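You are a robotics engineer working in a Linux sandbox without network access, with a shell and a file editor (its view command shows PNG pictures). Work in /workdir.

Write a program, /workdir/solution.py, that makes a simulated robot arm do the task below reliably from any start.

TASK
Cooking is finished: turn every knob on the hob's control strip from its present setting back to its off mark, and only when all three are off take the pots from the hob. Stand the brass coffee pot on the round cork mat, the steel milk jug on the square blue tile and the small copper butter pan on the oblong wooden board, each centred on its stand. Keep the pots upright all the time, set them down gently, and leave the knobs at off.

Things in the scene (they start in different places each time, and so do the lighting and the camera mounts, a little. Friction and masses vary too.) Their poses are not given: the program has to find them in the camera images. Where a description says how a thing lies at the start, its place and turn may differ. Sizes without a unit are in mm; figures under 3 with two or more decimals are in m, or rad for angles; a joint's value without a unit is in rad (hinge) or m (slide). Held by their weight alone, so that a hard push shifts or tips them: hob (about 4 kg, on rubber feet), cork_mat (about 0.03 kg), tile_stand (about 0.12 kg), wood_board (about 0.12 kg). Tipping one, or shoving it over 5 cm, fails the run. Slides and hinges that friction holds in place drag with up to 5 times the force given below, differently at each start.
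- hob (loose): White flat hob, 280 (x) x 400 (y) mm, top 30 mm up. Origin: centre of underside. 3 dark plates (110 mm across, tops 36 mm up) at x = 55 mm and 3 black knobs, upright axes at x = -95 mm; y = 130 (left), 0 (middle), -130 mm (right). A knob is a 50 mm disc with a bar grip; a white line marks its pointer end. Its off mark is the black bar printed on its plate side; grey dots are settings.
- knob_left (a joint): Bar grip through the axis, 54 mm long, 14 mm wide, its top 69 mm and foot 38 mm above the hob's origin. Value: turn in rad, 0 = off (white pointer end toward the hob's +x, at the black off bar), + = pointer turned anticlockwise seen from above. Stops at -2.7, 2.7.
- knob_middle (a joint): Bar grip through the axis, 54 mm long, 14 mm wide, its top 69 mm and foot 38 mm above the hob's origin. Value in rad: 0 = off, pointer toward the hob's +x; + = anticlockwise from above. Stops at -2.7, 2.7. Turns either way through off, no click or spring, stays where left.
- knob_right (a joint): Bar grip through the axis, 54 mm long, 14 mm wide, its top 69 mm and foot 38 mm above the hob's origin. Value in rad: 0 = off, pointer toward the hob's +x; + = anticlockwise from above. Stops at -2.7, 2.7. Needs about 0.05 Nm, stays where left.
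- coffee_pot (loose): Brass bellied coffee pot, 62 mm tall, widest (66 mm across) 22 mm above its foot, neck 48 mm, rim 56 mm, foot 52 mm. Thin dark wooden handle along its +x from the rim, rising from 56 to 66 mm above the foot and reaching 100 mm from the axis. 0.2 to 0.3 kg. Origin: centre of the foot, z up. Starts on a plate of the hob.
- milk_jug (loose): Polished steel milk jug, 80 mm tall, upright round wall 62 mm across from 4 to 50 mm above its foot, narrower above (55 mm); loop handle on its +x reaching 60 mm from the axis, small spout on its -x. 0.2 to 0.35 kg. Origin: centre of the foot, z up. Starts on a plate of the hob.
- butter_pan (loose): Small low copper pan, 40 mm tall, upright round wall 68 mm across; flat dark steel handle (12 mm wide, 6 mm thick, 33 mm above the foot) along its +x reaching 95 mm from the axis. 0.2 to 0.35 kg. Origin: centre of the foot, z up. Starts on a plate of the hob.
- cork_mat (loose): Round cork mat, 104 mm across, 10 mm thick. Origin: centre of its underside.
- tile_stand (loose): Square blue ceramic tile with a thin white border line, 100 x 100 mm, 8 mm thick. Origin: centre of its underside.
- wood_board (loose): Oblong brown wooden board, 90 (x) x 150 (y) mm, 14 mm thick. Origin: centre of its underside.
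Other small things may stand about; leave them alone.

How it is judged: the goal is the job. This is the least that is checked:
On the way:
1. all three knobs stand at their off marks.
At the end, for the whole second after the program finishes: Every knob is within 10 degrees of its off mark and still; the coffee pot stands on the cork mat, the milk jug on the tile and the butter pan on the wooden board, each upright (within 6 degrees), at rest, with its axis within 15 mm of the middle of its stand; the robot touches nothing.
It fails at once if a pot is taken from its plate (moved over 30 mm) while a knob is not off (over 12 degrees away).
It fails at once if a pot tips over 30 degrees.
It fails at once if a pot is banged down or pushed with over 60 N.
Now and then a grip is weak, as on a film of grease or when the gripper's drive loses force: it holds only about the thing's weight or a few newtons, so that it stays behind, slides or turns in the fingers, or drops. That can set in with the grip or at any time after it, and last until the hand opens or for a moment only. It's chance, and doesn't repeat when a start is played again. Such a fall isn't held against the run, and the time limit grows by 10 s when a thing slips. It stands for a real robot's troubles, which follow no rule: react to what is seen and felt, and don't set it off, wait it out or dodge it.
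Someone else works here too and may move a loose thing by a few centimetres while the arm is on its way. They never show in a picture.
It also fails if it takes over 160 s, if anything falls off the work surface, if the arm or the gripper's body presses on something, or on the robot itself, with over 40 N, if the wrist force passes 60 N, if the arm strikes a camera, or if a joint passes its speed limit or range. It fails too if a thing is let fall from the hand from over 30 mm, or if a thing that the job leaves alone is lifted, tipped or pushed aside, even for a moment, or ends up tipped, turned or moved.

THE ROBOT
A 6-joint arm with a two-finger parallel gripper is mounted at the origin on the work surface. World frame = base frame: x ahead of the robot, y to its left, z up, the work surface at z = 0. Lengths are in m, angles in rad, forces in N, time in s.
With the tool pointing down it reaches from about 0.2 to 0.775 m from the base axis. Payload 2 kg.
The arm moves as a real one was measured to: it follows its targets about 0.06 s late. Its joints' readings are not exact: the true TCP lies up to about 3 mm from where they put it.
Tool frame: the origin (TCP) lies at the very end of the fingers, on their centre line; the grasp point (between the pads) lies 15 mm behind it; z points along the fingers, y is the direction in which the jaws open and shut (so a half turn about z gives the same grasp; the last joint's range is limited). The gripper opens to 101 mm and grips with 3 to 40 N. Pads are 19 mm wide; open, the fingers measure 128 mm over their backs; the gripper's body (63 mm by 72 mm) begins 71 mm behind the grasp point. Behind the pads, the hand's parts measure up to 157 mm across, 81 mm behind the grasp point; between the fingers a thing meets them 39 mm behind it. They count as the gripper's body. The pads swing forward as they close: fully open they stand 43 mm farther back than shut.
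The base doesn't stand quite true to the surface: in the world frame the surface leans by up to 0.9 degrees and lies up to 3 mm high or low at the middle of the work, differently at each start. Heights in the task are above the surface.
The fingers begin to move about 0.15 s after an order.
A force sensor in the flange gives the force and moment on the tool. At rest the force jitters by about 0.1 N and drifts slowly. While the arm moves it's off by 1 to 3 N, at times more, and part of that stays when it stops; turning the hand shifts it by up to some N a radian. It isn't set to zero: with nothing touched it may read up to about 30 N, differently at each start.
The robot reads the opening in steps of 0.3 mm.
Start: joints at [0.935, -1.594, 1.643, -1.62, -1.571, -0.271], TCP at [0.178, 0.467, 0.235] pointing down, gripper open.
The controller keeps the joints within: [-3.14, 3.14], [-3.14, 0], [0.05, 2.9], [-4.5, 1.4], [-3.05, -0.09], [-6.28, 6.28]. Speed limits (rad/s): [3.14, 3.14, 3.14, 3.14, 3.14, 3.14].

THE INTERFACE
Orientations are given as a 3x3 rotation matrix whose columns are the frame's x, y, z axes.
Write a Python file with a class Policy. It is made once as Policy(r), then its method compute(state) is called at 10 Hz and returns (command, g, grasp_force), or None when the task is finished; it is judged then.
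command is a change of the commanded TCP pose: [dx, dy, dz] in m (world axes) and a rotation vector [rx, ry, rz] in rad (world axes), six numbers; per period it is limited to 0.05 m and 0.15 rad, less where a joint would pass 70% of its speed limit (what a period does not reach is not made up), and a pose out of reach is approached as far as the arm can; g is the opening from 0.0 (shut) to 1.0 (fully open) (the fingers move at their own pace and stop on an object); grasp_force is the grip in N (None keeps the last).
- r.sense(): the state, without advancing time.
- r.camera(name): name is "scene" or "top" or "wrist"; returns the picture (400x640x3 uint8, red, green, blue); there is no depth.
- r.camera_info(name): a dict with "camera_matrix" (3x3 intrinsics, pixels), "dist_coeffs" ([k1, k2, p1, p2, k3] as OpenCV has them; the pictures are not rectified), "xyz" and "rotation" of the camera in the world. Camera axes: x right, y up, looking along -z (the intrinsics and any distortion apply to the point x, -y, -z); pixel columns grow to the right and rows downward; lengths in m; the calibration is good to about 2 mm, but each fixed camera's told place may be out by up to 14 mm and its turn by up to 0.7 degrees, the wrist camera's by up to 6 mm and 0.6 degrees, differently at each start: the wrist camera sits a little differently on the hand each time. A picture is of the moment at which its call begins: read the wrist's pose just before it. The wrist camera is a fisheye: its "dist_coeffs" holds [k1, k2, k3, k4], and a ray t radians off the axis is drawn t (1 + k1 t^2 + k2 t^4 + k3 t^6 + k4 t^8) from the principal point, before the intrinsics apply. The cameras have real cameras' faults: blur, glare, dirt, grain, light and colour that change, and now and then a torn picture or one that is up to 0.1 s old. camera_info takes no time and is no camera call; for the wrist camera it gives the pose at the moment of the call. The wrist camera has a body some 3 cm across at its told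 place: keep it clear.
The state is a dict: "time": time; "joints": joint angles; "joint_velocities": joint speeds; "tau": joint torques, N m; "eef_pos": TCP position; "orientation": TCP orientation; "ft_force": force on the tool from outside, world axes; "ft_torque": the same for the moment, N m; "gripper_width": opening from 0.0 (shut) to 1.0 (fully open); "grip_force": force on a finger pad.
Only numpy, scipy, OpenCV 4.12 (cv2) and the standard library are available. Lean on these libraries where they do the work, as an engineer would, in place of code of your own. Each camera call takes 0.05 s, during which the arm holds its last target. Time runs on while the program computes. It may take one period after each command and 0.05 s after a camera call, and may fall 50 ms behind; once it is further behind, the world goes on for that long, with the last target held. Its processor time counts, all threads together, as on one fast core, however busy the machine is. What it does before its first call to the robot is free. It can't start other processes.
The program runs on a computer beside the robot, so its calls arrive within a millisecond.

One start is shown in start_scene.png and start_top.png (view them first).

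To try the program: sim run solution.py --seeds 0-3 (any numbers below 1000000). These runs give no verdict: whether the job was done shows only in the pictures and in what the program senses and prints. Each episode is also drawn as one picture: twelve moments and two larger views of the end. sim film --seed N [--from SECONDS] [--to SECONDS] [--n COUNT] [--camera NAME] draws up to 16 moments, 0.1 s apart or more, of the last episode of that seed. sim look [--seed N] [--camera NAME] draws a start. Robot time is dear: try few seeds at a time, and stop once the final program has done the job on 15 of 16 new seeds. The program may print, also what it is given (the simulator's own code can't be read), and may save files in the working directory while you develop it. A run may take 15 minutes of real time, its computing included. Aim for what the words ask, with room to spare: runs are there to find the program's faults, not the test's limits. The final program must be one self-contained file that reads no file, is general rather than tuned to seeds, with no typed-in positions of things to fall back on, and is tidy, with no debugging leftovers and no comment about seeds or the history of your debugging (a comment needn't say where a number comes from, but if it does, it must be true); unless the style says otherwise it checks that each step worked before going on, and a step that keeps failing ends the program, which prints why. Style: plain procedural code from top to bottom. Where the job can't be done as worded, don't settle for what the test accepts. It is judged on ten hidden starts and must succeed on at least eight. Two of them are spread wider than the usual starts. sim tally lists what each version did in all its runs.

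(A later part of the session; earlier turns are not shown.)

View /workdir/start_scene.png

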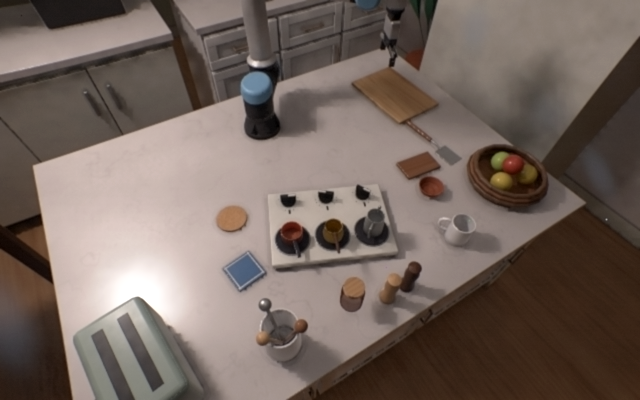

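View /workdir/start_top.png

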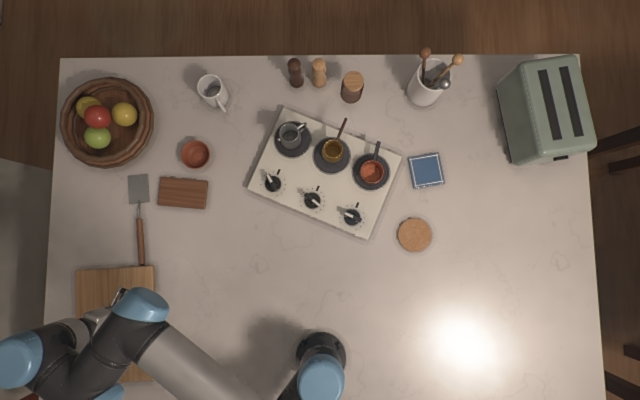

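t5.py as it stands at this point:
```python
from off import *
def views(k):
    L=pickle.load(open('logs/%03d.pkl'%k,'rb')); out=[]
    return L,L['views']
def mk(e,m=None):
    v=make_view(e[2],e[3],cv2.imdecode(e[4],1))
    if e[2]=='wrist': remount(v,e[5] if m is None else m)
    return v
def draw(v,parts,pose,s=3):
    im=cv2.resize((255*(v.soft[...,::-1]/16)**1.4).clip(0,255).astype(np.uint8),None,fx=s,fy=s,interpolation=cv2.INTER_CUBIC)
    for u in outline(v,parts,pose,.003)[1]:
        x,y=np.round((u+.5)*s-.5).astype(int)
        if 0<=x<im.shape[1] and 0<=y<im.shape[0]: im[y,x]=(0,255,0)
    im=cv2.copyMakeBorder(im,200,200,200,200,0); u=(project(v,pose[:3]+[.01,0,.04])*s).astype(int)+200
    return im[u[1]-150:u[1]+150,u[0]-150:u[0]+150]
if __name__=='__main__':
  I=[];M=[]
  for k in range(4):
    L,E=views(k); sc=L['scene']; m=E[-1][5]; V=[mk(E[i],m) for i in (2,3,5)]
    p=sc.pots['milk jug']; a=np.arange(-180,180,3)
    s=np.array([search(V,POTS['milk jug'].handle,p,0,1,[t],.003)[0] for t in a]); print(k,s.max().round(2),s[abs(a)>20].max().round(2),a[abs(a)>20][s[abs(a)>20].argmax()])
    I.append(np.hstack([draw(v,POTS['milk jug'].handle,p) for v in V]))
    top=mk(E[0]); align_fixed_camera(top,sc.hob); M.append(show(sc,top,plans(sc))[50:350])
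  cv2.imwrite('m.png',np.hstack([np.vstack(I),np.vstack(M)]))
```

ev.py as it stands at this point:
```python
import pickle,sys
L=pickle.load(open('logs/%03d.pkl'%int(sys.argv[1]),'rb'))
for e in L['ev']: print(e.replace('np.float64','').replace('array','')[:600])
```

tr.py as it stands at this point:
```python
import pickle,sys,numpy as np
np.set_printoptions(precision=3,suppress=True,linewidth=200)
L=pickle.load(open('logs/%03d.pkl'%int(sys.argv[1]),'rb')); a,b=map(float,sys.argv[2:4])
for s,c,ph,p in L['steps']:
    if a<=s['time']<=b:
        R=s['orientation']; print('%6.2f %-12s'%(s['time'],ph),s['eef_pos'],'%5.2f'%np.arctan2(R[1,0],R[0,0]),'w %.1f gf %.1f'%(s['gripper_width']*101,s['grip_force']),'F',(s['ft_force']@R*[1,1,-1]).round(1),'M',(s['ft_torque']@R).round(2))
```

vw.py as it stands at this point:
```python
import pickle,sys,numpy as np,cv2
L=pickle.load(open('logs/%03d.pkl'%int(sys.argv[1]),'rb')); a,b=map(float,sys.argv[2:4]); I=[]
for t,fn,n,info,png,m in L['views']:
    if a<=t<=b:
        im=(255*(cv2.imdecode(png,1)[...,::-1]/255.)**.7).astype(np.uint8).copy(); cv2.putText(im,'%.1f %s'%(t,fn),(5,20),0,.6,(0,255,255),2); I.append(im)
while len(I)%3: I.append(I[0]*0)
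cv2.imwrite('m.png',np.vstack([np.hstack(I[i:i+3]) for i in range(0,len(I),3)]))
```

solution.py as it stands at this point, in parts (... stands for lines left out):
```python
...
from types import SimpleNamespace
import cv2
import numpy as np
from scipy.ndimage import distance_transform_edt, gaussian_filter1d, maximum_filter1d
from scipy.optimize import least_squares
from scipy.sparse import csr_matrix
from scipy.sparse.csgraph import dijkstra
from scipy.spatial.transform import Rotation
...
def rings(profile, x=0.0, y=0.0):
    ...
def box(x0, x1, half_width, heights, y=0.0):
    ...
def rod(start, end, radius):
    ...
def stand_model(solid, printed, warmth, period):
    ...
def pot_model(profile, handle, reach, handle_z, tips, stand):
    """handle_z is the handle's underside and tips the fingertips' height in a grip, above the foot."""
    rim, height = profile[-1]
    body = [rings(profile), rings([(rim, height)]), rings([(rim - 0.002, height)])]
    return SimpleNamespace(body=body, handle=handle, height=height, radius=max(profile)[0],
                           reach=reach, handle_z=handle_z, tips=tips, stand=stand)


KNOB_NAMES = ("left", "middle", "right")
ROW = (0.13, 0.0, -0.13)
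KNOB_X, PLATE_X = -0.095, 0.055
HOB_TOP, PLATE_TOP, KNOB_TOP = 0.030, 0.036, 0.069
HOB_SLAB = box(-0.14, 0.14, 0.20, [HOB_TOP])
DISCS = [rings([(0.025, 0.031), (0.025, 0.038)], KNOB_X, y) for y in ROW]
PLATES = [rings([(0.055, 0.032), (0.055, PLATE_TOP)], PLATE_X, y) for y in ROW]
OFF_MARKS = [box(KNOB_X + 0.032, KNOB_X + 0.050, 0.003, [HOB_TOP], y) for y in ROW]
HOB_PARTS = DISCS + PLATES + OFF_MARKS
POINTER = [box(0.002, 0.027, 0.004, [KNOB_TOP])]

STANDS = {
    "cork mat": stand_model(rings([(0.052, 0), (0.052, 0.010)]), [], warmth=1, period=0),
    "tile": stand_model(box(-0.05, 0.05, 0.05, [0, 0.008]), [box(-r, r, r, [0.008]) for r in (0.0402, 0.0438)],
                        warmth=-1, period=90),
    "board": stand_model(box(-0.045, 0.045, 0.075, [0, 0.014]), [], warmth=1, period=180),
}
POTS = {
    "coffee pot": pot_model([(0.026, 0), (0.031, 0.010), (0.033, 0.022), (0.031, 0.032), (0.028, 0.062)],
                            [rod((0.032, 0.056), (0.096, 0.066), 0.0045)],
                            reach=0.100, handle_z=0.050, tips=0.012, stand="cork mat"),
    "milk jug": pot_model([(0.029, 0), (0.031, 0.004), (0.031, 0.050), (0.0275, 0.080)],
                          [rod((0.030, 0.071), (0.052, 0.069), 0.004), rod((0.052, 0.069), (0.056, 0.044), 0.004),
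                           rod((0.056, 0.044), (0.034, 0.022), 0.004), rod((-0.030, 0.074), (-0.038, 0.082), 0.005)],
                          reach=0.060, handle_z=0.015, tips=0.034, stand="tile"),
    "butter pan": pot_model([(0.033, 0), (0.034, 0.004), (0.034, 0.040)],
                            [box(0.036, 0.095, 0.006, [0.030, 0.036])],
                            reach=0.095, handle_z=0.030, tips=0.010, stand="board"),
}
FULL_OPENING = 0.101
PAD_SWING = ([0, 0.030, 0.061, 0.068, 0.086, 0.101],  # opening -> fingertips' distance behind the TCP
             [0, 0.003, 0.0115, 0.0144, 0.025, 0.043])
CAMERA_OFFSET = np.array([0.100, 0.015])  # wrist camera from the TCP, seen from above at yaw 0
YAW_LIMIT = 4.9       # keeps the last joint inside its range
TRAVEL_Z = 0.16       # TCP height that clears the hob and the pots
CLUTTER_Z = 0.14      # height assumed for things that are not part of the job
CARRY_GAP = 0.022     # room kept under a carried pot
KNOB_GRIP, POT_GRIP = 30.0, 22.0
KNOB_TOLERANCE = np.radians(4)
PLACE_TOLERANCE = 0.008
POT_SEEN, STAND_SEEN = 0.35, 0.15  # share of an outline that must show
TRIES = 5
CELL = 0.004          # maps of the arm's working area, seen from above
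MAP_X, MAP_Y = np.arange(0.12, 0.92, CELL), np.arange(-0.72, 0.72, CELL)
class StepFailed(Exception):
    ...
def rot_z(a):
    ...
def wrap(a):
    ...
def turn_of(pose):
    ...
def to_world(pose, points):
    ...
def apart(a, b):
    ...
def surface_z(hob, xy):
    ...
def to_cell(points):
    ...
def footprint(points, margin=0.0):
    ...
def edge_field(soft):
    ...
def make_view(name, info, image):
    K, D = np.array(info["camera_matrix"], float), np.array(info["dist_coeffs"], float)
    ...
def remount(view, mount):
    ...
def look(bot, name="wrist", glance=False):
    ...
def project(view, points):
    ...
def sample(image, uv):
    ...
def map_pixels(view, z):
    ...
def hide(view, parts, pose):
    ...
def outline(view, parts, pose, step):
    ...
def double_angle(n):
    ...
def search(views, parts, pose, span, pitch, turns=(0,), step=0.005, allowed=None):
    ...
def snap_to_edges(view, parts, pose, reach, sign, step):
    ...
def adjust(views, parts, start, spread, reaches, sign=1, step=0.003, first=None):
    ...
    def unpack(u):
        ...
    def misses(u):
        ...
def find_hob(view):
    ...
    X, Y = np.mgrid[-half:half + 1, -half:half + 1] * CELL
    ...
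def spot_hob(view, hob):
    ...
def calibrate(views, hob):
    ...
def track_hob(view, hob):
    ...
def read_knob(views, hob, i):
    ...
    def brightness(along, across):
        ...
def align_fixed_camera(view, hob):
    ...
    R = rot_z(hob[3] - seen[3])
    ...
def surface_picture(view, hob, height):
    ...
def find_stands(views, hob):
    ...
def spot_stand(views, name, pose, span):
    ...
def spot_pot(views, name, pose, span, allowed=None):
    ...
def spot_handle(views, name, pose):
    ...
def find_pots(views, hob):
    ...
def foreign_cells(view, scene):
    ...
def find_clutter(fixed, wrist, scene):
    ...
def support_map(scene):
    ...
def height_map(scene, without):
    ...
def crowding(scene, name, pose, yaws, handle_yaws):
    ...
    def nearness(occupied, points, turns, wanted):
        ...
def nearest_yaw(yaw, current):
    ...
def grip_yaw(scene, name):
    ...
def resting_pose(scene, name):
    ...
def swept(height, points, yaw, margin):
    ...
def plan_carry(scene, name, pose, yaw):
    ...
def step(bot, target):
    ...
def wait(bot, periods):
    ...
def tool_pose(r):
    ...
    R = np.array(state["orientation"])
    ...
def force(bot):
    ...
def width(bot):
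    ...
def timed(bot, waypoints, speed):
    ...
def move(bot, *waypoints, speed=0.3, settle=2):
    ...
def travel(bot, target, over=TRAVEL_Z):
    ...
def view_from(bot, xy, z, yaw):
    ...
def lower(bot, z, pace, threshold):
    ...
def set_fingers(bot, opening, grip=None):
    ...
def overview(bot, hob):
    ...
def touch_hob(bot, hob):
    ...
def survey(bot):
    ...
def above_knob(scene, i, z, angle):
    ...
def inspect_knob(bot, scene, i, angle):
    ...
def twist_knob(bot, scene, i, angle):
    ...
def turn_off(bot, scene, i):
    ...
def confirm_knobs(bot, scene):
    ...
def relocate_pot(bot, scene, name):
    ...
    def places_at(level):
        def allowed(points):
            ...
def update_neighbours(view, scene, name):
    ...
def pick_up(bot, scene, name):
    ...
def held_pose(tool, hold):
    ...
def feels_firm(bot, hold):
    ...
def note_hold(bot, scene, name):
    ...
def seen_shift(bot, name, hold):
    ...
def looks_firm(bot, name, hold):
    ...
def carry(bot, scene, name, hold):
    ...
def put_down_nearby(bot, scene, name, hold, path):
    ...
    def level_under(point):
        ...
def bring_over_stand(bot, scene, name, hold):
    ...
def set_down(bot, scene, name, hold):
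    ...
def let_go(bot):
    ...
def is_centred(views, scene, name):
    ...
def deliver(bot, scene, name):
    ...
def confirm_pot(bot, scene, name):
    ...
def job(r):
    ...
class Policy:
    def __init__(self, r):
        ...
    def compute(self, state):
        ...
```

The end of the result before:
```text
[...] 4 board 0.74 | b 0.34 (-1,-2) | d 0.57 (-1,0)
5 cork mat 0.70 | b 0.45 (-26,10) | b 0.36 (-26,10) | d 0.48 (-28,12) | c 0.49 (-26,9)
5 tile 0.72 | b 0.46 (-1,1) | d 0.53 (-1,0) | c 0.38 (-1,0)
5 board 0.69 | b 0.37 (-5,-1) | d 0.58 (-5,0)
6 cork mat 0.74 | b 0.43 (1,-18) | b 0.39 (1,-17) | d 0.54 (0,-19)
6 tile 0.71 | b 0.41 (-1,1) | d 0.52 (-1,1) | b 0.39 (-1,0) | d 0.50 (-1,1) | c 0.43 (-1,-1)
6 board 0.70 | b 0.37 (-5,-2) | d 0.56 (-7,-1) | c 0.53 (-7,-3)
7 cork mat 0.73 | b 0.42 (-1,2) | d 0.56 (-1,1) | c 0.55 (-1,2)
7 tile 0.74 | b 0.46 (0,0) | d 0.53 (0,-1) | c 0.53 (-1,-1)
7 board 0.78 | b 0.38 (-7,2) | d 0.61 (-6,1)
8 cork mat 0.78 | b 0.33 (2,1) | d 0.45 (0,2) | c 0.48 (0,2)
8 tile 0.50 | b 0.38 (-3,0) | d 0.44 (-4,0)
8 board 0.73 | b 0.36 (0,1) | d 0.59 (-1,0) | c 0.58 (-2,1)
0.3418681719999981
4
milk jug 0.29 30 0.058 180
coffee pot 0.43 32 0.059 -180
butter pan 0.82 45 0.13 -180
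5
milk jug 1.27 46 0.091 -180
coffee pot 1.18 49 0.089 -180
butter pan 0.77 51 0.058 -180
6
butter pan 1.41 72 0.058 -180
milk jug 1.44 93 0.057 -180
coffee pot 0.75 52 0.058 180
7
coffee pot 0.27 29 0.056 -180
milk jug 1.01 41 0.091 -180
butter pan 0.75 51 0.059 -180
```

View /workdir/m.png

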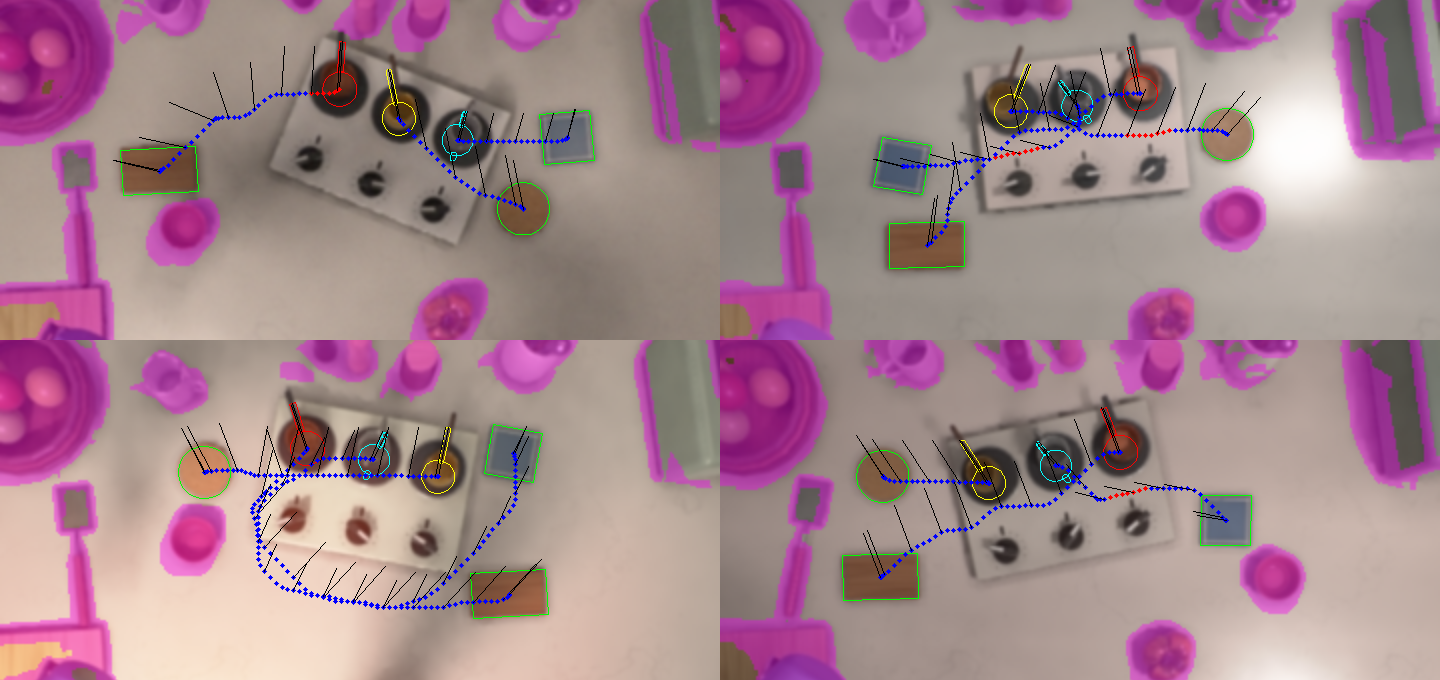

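```bash
cd /workdir; export OMP_NUM_THREADS=1 OPENBLAS_NUM_THREADS=1; cat > t10.py <<'E'
from t5 import *
R=[]
for k in (3,5,6,7):
    L,E=views(k); sc=L['scene']; m=E[-1][5]; H=[mk(E[i],m) for i in (2,3)]; p=sc.stands['board']; h=min(H,key=lambda v:apart(v.t,p)); p=spot_stand([h],'board',p,.01)[1]
    S=L['steps']; ts=np.array([s[0]['time'] for s in S]); V=[h]
    for fn in ('bring_over_stand','deliver'):
        V.append([mk(e) for e in E if e[1]==fn and apart(S[np.searchsorted(ts,e[0])-1][3],p)<.02][0])
    row=[]
    for v in V:
        a=np.arange(.07,-.07,-.0004); b=np.arange(.1,-.1,-.0004); P=np.stack(np.broadcast_arrays(a[:,None],b[None],.014),-1); im=(sample(v.soft,project(v,to_world(p,P)))*19).clip(0,255).astype(np.uint8)[...,::-1].copy()
        cam=(v.t-p[:3])@turn_of(p)
        for q in outline(v,STANDS['board'].edges,p,.004)[0]:
            q=cam+(q-cam)*(cam[2]-.014)/(cam[2]-q[2]); cv2.circle(im,(int((.1-q[1])/.0004),int((.07-q[0])/.0004)),1,(0,255,0))
        row.append(im)
    R.append(np.hstack(row))
cv2.imwrite('m.png',np.vstack(R))
E
python3 t10.py
```

View /workdir/m.png

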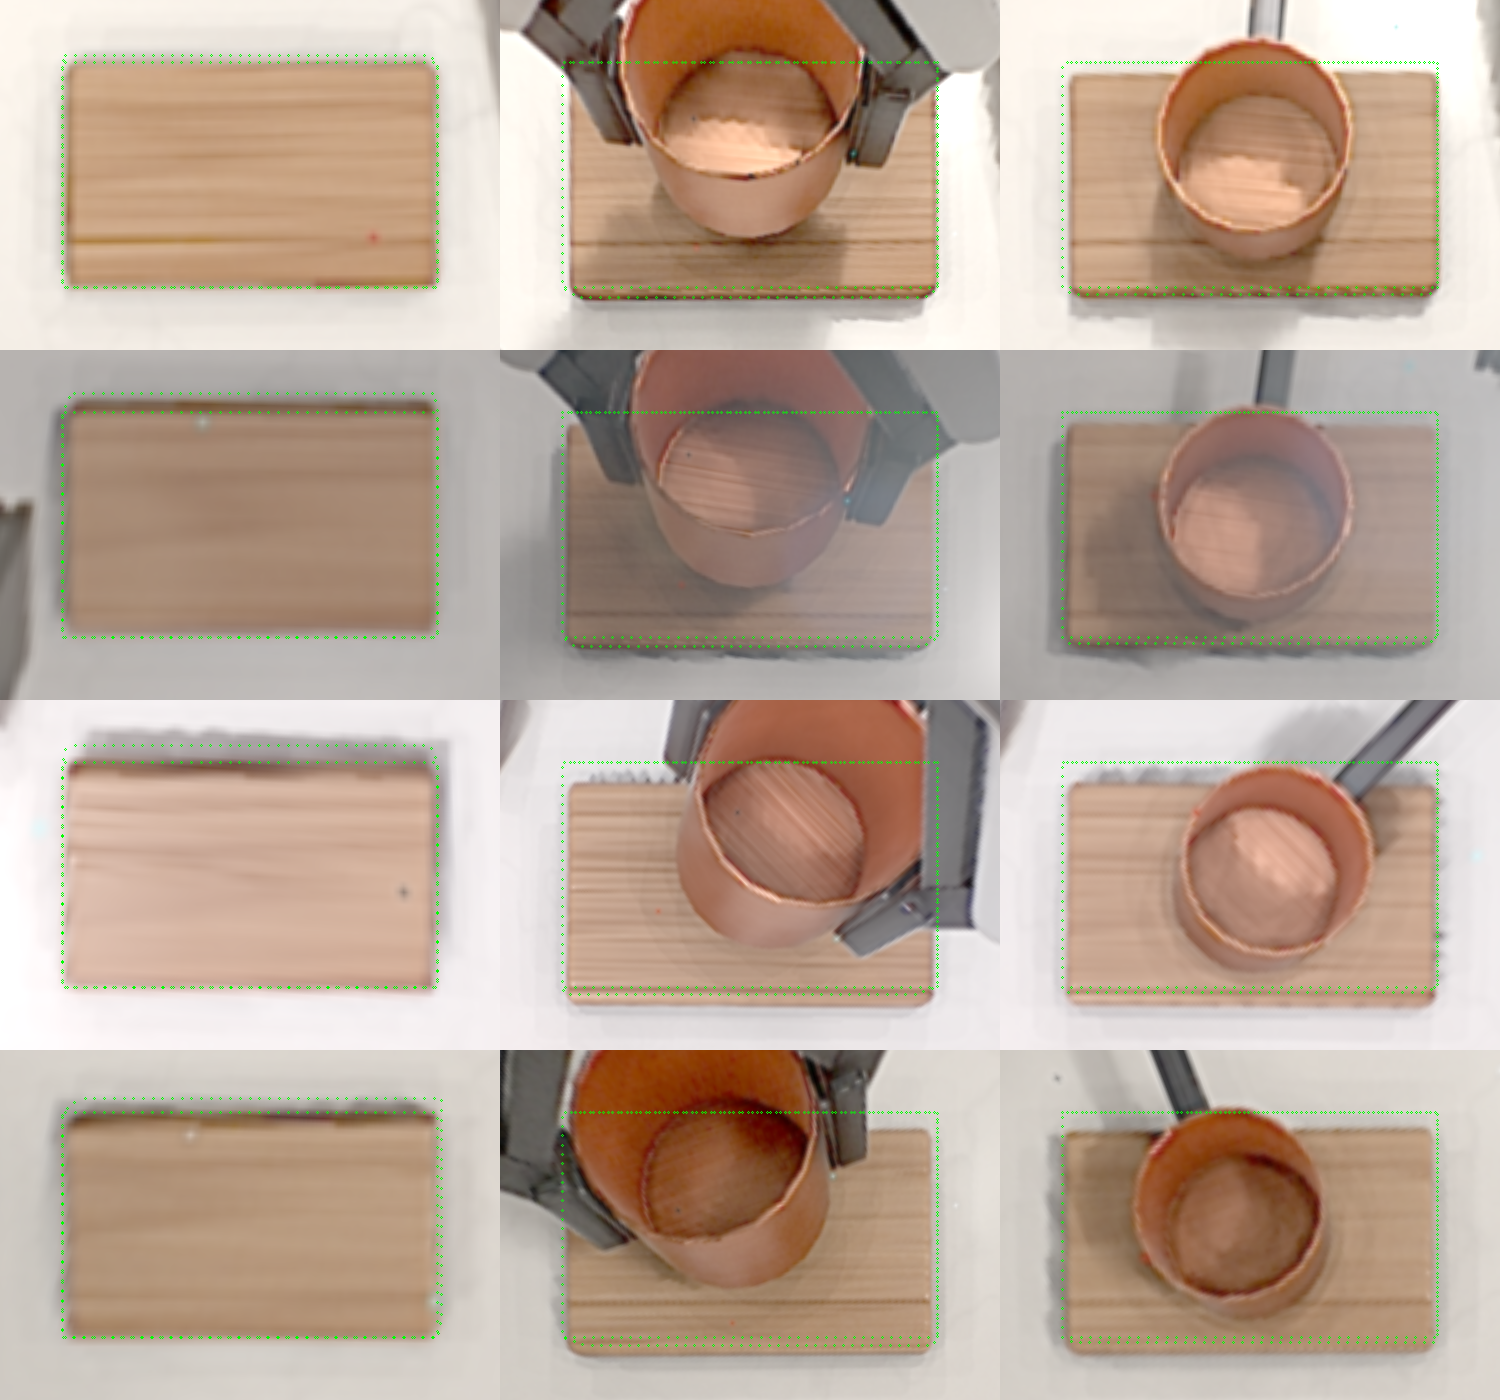

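```bash
cd /workdir; python3 - <<'E'
s=open('solution.py').read()
a='''    "board": stand_model(box(-0.045, 0.045, 0.075, [0, 0.014]), [], warmth=1, period=180),'''
assert a in s
s=s.replace(a,'''    "board": stand_model(box(-0.044, 0.044, 0.074, [0, 0.014]), [], warmth=1, period=180),  # rounded edges''')
open('solution.py','w').write(s)
E
cat > inject.py <<'E'

# ---- fault injection: loosen the fingers in mid-carry, hidden from the program's feel
_ff=feels_firm; INJ=dict(n=0,left=0,carries=0,done=set())
def feels_firm(bot,hold): return True if INJ['left']>0 or INJ.get('mask',0)>0 else _ff(bot,hold)
_cy=carry
def carry(bot,scene,name,hold):
    INJ['n']=0; INJ['name']=name; INJ['w']=hold.width
    return (yield from _cy(bot,scene,name,hold))
_Q=Policy
class Policy(_Q):
    def compute(s,state):
        c=super().compute(state)
        if c is None: return c
        if G.get('ph')=='carry':
            INJ['n']+=1; k=len(INJ['done'])
            if INJ['name'] not in INJ['done'] and INJ['n']==PLAN[k][0]:
                INJ['done'].add(INJ['name']); INJ['left']=PLAN[k][1]; ev('INJECT',INJ['name'],PLAN[k],G['bot'].pose)
        INJ['mask']=INJ.get('mask',0)-1
        if c[1]>0: INJ['left']=0
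        if INJ['left']>0:
            INJ['left']-=1; INJ['mask']=3; return c[0],(INJ['w']+.002)/.101,c[2]
        return c
E
(cat solution.py devtail.py; echo "PLAN=[(12,99),(18,1),(22,99)]"; cat inject.py) > inj1.py; (cat solution.py devtail.py; echo "PLAN=[(9,1),(16,99),(1,99)]"; cat inject.py) > inj2.py; sim run inj1.py --seeds 100; sim run inj2.py --seeds 103; for k in 9 10; do python3 ev.py $k | grep -A14 INJECT | cut -c1-150; done
```

```text
seed 100: ran (67.11 s, 6.61 s of it while the program computed)
  peaks (forces smoothed over 0.04 s; joint_speed as a share of its limit): {'wrist_N': 14.48, 'joint_speed': 0.47}
  printed:
    All three knobs are off.
    The milk jug has moved or slipped; looking for it again.
    Stopped: the milk jug is not to be seen standing upright.
    log 9
seed 100 drawn, picture: /workdir/pics/film_14_100.png
1 run
seed 103: ran (153.11 s, 16.06 s of it while the program computed)
  peaks (forces smoothed over 0.04 s; joint_speed as a share of its limit): {'wrist_N': 13.69, 'joint_speed': 0.51}; upsets: ['cork_mat was moved 18 mm at 13.7 s']
  printed:
    All three knobs are off.
    The butter pan has moved or slipped; looking for it again.
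    The butter pan stands 1.1 mm from the middle of the board.
    The milk jug has moved or slipped; looking for it again.
    The milk jug stands 2.7 mm from the middle of the tile.
    The coffee pot has moved or slipped; looking for it again.
    The coffee pot has moved or slipped; looking for it again.
    The coffee pot has moved or slipped; looking for it again.
    The coffee pot has moved or slipped; looking for it again.
    The coffee pot has moved or slipped; looking for it again.
    Stopped: the coffee pot could not be stood on the cork mat.
    log 10
seed 103 drawn, picture: /workdir/pics/film_15_103.png
1 run
  51.3 INJECT milk jug (12, 99) [ 0.576  -0.3015  0.0804 -3.4034]
  51.4 shift milk jug 0.0000 still 0.26 best 0.27
  51.7 shift milk jug inf still 0.13 best 0.14
  51.7 shift milk jug inf still 0.14 best 0.16
  51.7 > put_down_nearby ['milk jug']
  51.9 shift milk jug 0.0000 still 0.15 best 0.16
  55.7 < lower [(0.024524998110379732), 0.0015, 3.5] 0.0
  55.7 < carry ['milk jug'] False
  56.2 < set_fingers [0.08507089285714287] 0.08517265873015872
  57.2 > relocate_pot ['milk jug']
  59.5 spot_pot ['milk jug', 0.12] (0.13484896700483923, ([ 0.5315, -0.3405,  0.0004,  0.    ]))
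  59.6 spot_pot ['milk jug', 0.12] (0.21456000938989356, ([ 0.5665, -0.4015,  0.0084,  0.    ]))
  59.8 spot_pot ['milk jug', 0.12] (0.15821187624885394, ([ 0.5075, -0.32  ,  0.0104,  0.    ]))
  60.0 spot_pot ['milk jug', 0.12] (0.04699988819387034, ([ 0.685 , -0.223 ,  0.0144,  0.    ]))
  60.2 spot_pot ['milk jug', 0.12] (0.12086238179370155, ([ 0.479 , -0.2165,  0.0304,  0.    ]))
  50.3 INJECT butter pan (9, 1) [ 0.6029  0.1411  0.0523 -2.8274]
  50.6 shift butter pan 0.0000 still 0.33 best 0.35
  50.8 shift butter pan inf still 0.17 best 0.23
  50.9 shift butter pan inf still 0.16 best 0.25
  50.9 > put_down_nearby ['butter pan']
  51.0 shift butter pan inf still 0.16 best 0.23
  51.2 < lower [(0.019798440179624354), 0.0015, 3.5] 5.800764377331529
  51.2 < carry ['butter pan'] False
  51.7 < set_fingers [0.08857483134920635] 0.08867659722222222
  52.6 > relocate_pot ['butter pan']
  54.9 spot_pot ['butter pan', 0.12] (0.2502314847646302, ([ 0.4552,  0.2988, -0.0018,  0.    ]))
  55.1 spot_pot ['butter pan', 0.12] (0.12155917012446202, ([0.5152, 0.2218, 0.0062, 0.    ]))
  55.3 spot_pot ['butter pan', 0.12] (0.29646769210198876, ([0.5957, 0.2703, 0.0082, 0.    ]))
  55.5 spot_pot ['butter pan', 0.12] (0.08177082774899075, ([0.5062, 0.2188, 0.0122, 0.    ]))
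  55.6 spot_pot ['butter pan', 0.12] (0.720177628849739, ([0.5652, 0.1753, 0.0282, 0.    ]))
--
  78.6 INJECT milk jug (16, 99) [ 0.5786  0.1379  0.0786 -3.5605]
  78.8 shift milk jug 0.0000 still 0.29 best 0.27
  79.0 shift milk jug inf still 0.12 best 0.18
  79.1 shift milk jug inf still 0.16 best 0.19
  79.1 > put_down_nearby ['milk jug']
  79.2 shift milk jug inf still 0.15 best 0.19
  81.3 < lower [(0.028290089260321637), 0.0015, 3.5] 7.788159391904768
  81.3 < carry ['milk jug'] False
  81.8 < set_fingers [0.0853404265873016] 0.08544219246031745
  82.7 > relocate_pot ['milk jug']
  84.9 spot_pot ['milk jug', 0.12] (0.10977431585926975, ([ 0.503 ,  0.2297, -0.0018,  0.    ]))
  85.0 spot_pot ['milk jug', 0.12] (0.09316655029990809, ([0.5435, 0.2582, 0.0062, 0.    ]))
  85.2 spot_pot ['milk jug', 0.12] (0.2549440721908496, ([0.5735, 0.2692, 0.0082, 0.    ]))
  85.4 spot_pot ['milk jug', 0.12] (0.6054308602532745, ([0.5635, 0.1672, 0.0282, 0.    ]))
  85.5 spot_pot ['milk jug', 0.12] (0.1682984734714723, ([0.6095, 0.1472, 0.0342, 0.    ]))
--
 107.2 INJECT coffee pot (1, 99) [ 0.5865 -0.1567  0.0366 -3.351 ]
 107.4 shift coffee pot 0.0200 still 0.23 best 0.33
 107.5 shift coffee pot 0.0000 still 0.23 best 0.32
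 107.7 shift coffee pot 0.0063 still 0.14 best 0.25
 107.8 shift coffee pot 0.0126 still 0.15 best 0.24
 107.8 > put_down_nearby ['coffee pot']
 108.8 < lower [(0.034107992937746454), 0.0015, 3.5] 0.0
 108.8 < carry ['coffee pot'] False
 109.3 < set_fingers [0.08857483134920635] 0.08867659722222222
 110.3 > relocate_pot ['coffee pot']
 112.6 spot_pot ['coffee pot', 0.12] (0.14732632314418836, ([ 0.5385, -0.2502, -0.0003,  0.    ]))
 112.8 spot_pot ['coffee pot', 0.12] (0.13224488730089878, ([ 0.5935, -0.2777,  0.0077,  0.    ]))
 113.0 spot_pot ['coffee pot', 0.12] (0.10758670173263035, ([ 0.536 , -0.2417,  0.0097,  0.    ]))
 113.2 spot_pot ['coffee pot', 0.12] (0.03226675813347839, ([ 0.673 , -0.2617,  0.0137,  0.    ]))
 113.4 spot_pot ['coffee pot', 0.12] (0.150748357058158, ([ 0.659 , -0.2022,  0.0297,  0.    ]))
```

```bash
cd /workdir; python3 ev.py 10 | awk '$1>104 && $1<135' | cut -c1-150; python3 tr.py 9 51 53.5; python3 vw.py 9 51 59; cp m.png m1.png; python3 vw.py 10 106 113;python3 - <<'E'
import cv2,numpy as np
a=cv2.imread('m1.png');b=cv2.imread('m.png'); cv2.imwrite('m.png',np.vstack([a,b]))
E
```

View /workdir/m.png

```text
 104.9 spot_pot ['coffee pot', 0.05] (0.5963672817659652, ([ 0.5865, -0.1567,  0.0357, -0.2094]))
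 106.0 < lower [(0.03416205761808533), 0.005, 7.0] 0.0
 106.6 < set_fingers [0.07400000000000001] 0.0741217757936508
 107.0 < set_fingers [0.0, 22.0] 0.06468809523809524
 107.0 < pick_up ['coffee pot'] True
 107.1 note_hold ['coffee pot'] namespace(tcp_above_foot=(-0.001571428571428564), handle_turn=(3.1415926535897927), width=0.06468809523809524, score=0
 107.1 > carry ['coffee pot']
 107.2 plan_carry ['coffee pot', (-3.351032163829112)] (([ 0.593 ,  0.309 ,  0.0299, -2.6529]), (0.057679421509175016), (0.77))
 107.2 INJECT coffee pot (1, 99) [ 0.5865 -0.1567  0.0366 -3.351 ]
 107.4 shift coffee pot 0.0200 still 0.23 best 0.33
 107.5 shift coffee pot 0.0000 still 0.23 best 0.32
 107.7 shift coffee pot 0.0063 still 0.14 best 0.25
 107.8 shift coffee pot 0.0126 still 0.15 best 0.24
 107.8 > put_down_nearby ['coffee pot']
 108.8 < lower [(0.034107992937746454), 0.0015, 3.5] 0.0
 108.8 < carry ['coffee pot'] False
 109.3 < set_fingers [0.08857483134920635] 0.08867659722222222
 110.3 > relocate_pot ['coffee pot']
 112.6 spot_pot ['coffee pot', 0.12] (0.14732632314418836, ([ 0.5385, -0.2502, -0.0003,  0.    ]))
 112.8 spot_pot ['coffee pot', 0.12] (0.13224488730089878, ([ 0.5935, -0.2777,  0.0077,  0.    ]))
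 113.0 spot_pot ['coffee pot', 0.12] (0.10758670173263035, ([ 0.536 , -0.2417,  0.0097,  0.    ]))
 113.2 spot_pot ['coffee pot', 0.12] (0.03226675813347839, ([ 0.673 , -0.2617,  0.0137,  0.    ]))
 113.4 spot_pot ['coffee pot', 0.12] (0.150748357058158, ([ 0.659 , -0.2022,  0.0297,  0.    ]))
 113.6 spot_pot ['coffee pot', 0.12] (0.6379261289639632, ([ 0.586 , -0.1572,  0.0357,  0.    ]))
 113.6 spot_handle ['coffee pot'] (0.7301213076350606, ([ 0.586 , -0.1572,  0.0357, -0.2094]))
 113.6 < relocate_pot ['coffee pot'] [ 0.586  -0.1572  0.0357 -0.2094]
 113.6 spot_pot ['coffee pot', 0.04] (0.0869341558693006, ([ 0.5725,  0.2685,  0.0079, -0.2094]))
 113.6 is_centred ['coffee pot'] False
 113.6 > pick_up ['coffee pot']
 114.6 spot_pot ['coffee pot', 0.05] (0.5912248932483462, ([ 0.586 , -0.1567,  0.0357, -0.2094]))
 114.7 spot_pot ['milk jug', 0.05] (0.3438765609132598, ([ 0.628 , -0.308 ,  0.0086, -0.3316]))
 115.5 spot_pot ['coffee pot', 0.05] (0.6145402436747675, ([ 0.5855, -0.1572,  0.0357, -0.2094]))
 116.6 < lower [(0.034107992937746454), 0.005, 7.0] 0.0
 117.2 < set_fingers [0.07400000000000001] 0.0741217757936508
 117.6 < set_fingers [0.0, 22.0] 0.06468809523809524
 117.6 < pick_up ['coffee pot'] True
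 117.8 note_hold ['coffee pot'] namespace(tcp_above_foot=(-0.001571428571428564), handle_turn=(3.1415926535897927), width=0.06468809523809524, score=0
 117.8 > carry ['coffee pot']
 117.9 plan_carry ['coffee pot', (-3.351032163829112)] (([ 0.593 ,  0.309 ,  0.0299, -2.6529]), (0.05767292352188892), (0.77))
 118.0 shift coffee pot 0.0200 still 0.22 best 0.33
 118.1 shift coffee pot 0.0200 still 0.23 best 0.33
 118.1 > put_down_nearby ['coffee pot']
 118.4 < lower [(0.03410149495046036), 0.0015, 3.5] 13.406470112900404
 118.4 < carry ['coffee pot'] False
 118.9 < set_fingers [0.0864185615079365] 0.08652032738095237
 119.9 > relocate_pot ['coffee pot']
 122.2 spot_pot ['coffee pot', 0.12] (0.13636173994753092, ([ 0.539 , -0.2502, -0.0003,  0.    ]))
 122.3 spot_pot ['coffee pot', 0.12] (0.13458202930194965, ([ 0.5945, -0.2762,  0.0077,  0.    ]))
 122.5 spot_pot ['coffee pot', 0.12] (0.02294166183105515, ([ 0.6755, -0.2622,  0.0097,  0.    ]))
 122.7 spot_pot ['coffee pot', 0.12] (0.019531367740540543, ([ 0.5025, -0.2342,  0.0137,  0.    ]))
 122.9 spot_pot ['coffee pot', 0.12] (0.15120457042888832, ([ 0.6585, -0.2027,  0.0297,  0.    ]))
 123.1 spot_pot ['coffee pot', 0.12] (0.6345268988737809, ([ 0.5855, -0.1582,  0.0357,  0.    ]))
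 123.1 spot_handle ['coffee pot'] (0.6430814033335359, ([ 0.5855, -0.1582,  0.0357, -0.2094]))
 123.2 < relocate_pot ['coffee pot'] [ 0.5855 -0.1582  0.0357 -0.2094]
 123.2 spot_pot ['coffee pot', 0.04] (0.0849125357065296, ([ 0.5725,  0.268 ,  0.0079, -0.2094]))
 123.2 is_centred ['coffee pot'] False
 123.2 > pick_up ['coffee pot']
 124.2 spot_pot ['coffee pot', 0.05] (0.5922361530358089, ([ 0.5855, -0.1577,  0.0357, -0.2094]))
 124.2 spot_pot ['milk jug', 0.05] (0.358499864653675, ([ 0.628 , -0.308 ,  0.0086, -0.3316]))
 125.1 spot_pot ['coffee pot', 0.05] (0.6039848911346025, ([ 0.5855, -0.1572,  0.0357, -0.2094]))
 126.2 < lower [(0.03410149495046036), 0.005, 7.0] 0.0
 126.8 < set_fingers [0.07400000000000001] 0.0741217757936508
 127.2 < set_fingers [0.0, 22.0] 0.06468809523809524
 127.2 < pick_up ['coffee pot'] True
 127.3 note_hold ['coffee pot'] namespace(tcp_above_foot=(-0.001571428571428564), handle_turn=(3.1415926535897927), width=0.06468809523809524, score=0
 127.3 > carry ['coffee pot']
 127.4 plan_carry ['coffee pot', (-3.351032163829112)] (([ 0.593 ,  0.309 ,  0.0299, -2.6529]), (0.05767292352188892), (0.77))
 127.6 shift coffee pot 0.0200 still 0.23 best 0.33
 127.6 shift coffee pot 0.0200 still 0.23 best 0.33
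 127.6 > put_down_nearby ['coffee pot']
 127.9 < lower [(0.03410149495046036), 0.0015, 3.5] 12.805613313057401
 127.9 < carry ['coffee pot'] False
 128.4 < set_fingers [0.0864185615079365] 0.08652032738095237
 129.4 > relocate_pot ['coffee pot']
 131.7 spot_pot ['coffee pot', 0.12] (0.12013696962731668, ([ 0.5385, -0.2442, -0.0003,  0.    ]))
 131.8 spot_pot ['coffee pot', 0.12] (0.1354241270238496, ([ 0.5945, -0.2762,  0.0077,  0.    ]))
 132.0 spot_pot ['coffee pot', 0.12] (0.024052662066717325, ([ 0.675 , -0.2622,  0.0097,  0.    ]))
 132.2 spot_pot ['coffee pot', 0.12] (0.06117602997782775, ([ 0.5325, -0.2382,  0.0137,  0.    ]))
 132.4 spot_pot ['coffee pot', 0.12] (0.15183960031342256, ([ 0.658 , -0.2027,  0.0297,  0.    ]))
 132.6 spot_pot ['coffee pot', 0.12] (0.6293771112568343, ([ 0.5855, -0.1582,  0.0357,  0.    ]))
 132.7 spot_handle ['coffee pot'] (0.6424271557513227, ([ 0.5855, -0.1582,  0.0357, -0.2094]))
 132.7 < relocate_pot ['coffee pot'] [ 0.5855 -0.1582  0.0357 -0.2094]
 132.7 spot_pot ['coffee pot', 0.04] (0.08410389324766973, ([ 0.5725,  0.268 ,  0.0079, -0.2094]))
 132.7 is_centred ['coffee pot'] False
 132.7 > pick_up ['coffee pot']
 133.6 spot_pot ['coffee pot', 0.05] (0.6040221890615196, ([ 0.5855, -0.1577,  0.0357, -0.2094]))
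 133.7 spot_pot ['milk jug', 0.05] (0.35788759413412785, ([ 0.628 , -0.308 ,  0.0086, -0.3316]))
 134.5 spot_pot ['coffee pot', 0.05] (0.5988677630092022, ([ 0.5855, -0.1577,  0.0357, -0.2094]))
 51.03 carry        [ 0.576 -0.239  0.08 ]  2.88 w 61.2 gf 25.1 F [-8.2 -0.7 -7.7] M [-0.08 -0.04  0.06]
 51.13 carry        [ 0.576 -0.257  0.08 ]  2.88 w 61.2 gf 25.1 F [-9.2 -1.  -5.9] M [ 0.04 -0.07  0.05]
 51.28 carry        [ 0.576 -0.275  0.08 ]  2.88 w 61.2 gf 25.2 F [-8.2  0.8 -5.7] M [-0.11 -0.06  0.05]
 51.38 carry        [ 0.576 -0.293  0.08 ]  2.88 w 61.2 gf 25.2 F [-7.9 -1.  -6.4] M [ 0.07 -0.07  0.06]
 51.53 carry        [ 0.576 -0.311  0.079]  2.88 w 63.1 gf 0.0 F [-7.8 -0.7 -2.4] M [-0.05 -0.06  0.06]
 51.63 put_down_nearby [ 0.576 -0.328  0.076]  2.88 w 63.1 gf 0.0 F [-8.9 -1.4 -2.4] M [ 0.04 -0.07  0.07]
 51.83 put_down_nearby [ 0.576 -0.336  0.074]  2.88 w 63.1 gf 0.0 F [-7.8 -1.  -2. ] M [ 0.02 -0.06  0.05]
 51.98 put_down_nearby [ 0.576 -0.335  0.075]  2.88 w 63.1 gf 0.0 F [-8.6 -1.4 -2.5] M [ 0.04 -0.09  0.07]
 52.08 put_down_nearby [ 0.576 -0.332  0.075]  2.88 w 63.1 gf 0.0 F [-8.5 -1.7 -2.5] M [ 0.04 -0.09  0.06]
 52.18 put_down_nearby [ 0.576 -0.328  0.075]  2.88 w 63.1 gf 0.0 F [-8.4 -2.5 -3.2] M [ 0.06 -0.08  0.08]
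 52.28 lower        [ 0.576 -0.325  0.075]  2.88 w 63.1 gf 0.0 F [-8.5 -2.3 -3.4] M [ 0.03 -0.07  0.07]
 52.38 lower        [ 0.576 -0.324  0.074]  2.88 w 63.1 gf 1.0 F [-8.9 -1.7 -1.1] M [ 0.05 -0.2   0.06]
 52.48 lower        [ 0.576 -0.324  0.073]  2.88 w 63.3 gf 1.0 F [-8.6 -2.2 -0.4] M [ 0.23 -0.27  0.03]
 52.58 lower        [ 0.576 -0.324  0.071]  2.88 w 63.1 gf 0.2 F [-8.  -1.8 -2.1] M [ 0.12 -0.07  0.06]
 52.68 lower        [ 0.576 -0.324  0.069]  2.88 w 63.1 gf 0.0 F [-7.7 -1.6 -2.7] M [ 0.04 -0.06  0.07]
 52.78 lower        [ 0.576 -0.324  0.068]  2.88 w 63.1 gf 0.0 F [-8.6 -1.9 -3.1] M [ 0.04 -0.08  0.06]
 52.88 lower        [ 0.576 -0.324  0.066]  2.88 w 63.1 gf 0.0 F [-8.7 -1.3 -3.1] M [ 0.06 -0.08  0.07]
 52.98 lower        [ 0.576 -0.324  0.065]  2.88 w 63.1 gf 0.0 F [-7.8 -1.8 -3.7] M [ 0.05 -0.06  0.08]
 53.08 lower        [ 0.576 -0.324  0.063]  2.88 w 63.1 gf 0.0 F [-8.4 -2.6 -3.6] M [ 0.07 -0.06  0.06]
 53.18 lower        [ 0.576 -0.324  0.062]  2.88 w 63.1 gf 0.0 F [-8.3 -2.1 -2.9] M [ 0.03 -0.07  0.07]
 53.28 lower        [ 0.576 -0.324  0.06 ]  2.88 w 63.1 gf 0.0 F [-8.  -1.7 -3. ] M [ 0.04 -0.05  0.08]
 53.38 lower        [ 0.576 -0.324  0.059]  2.88 w 63.1 gf 0.0 F [-8.2 -2.4 -2.8] M [ 0.04 -0.09  0.05]
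 53.48 lower        [ 0.576 -0.324  0.057]  2.88 w 63.1 gf 0.0 F [-8.1 -1.8 -2.7] M [ 0.03 -0.06  0.06]
```

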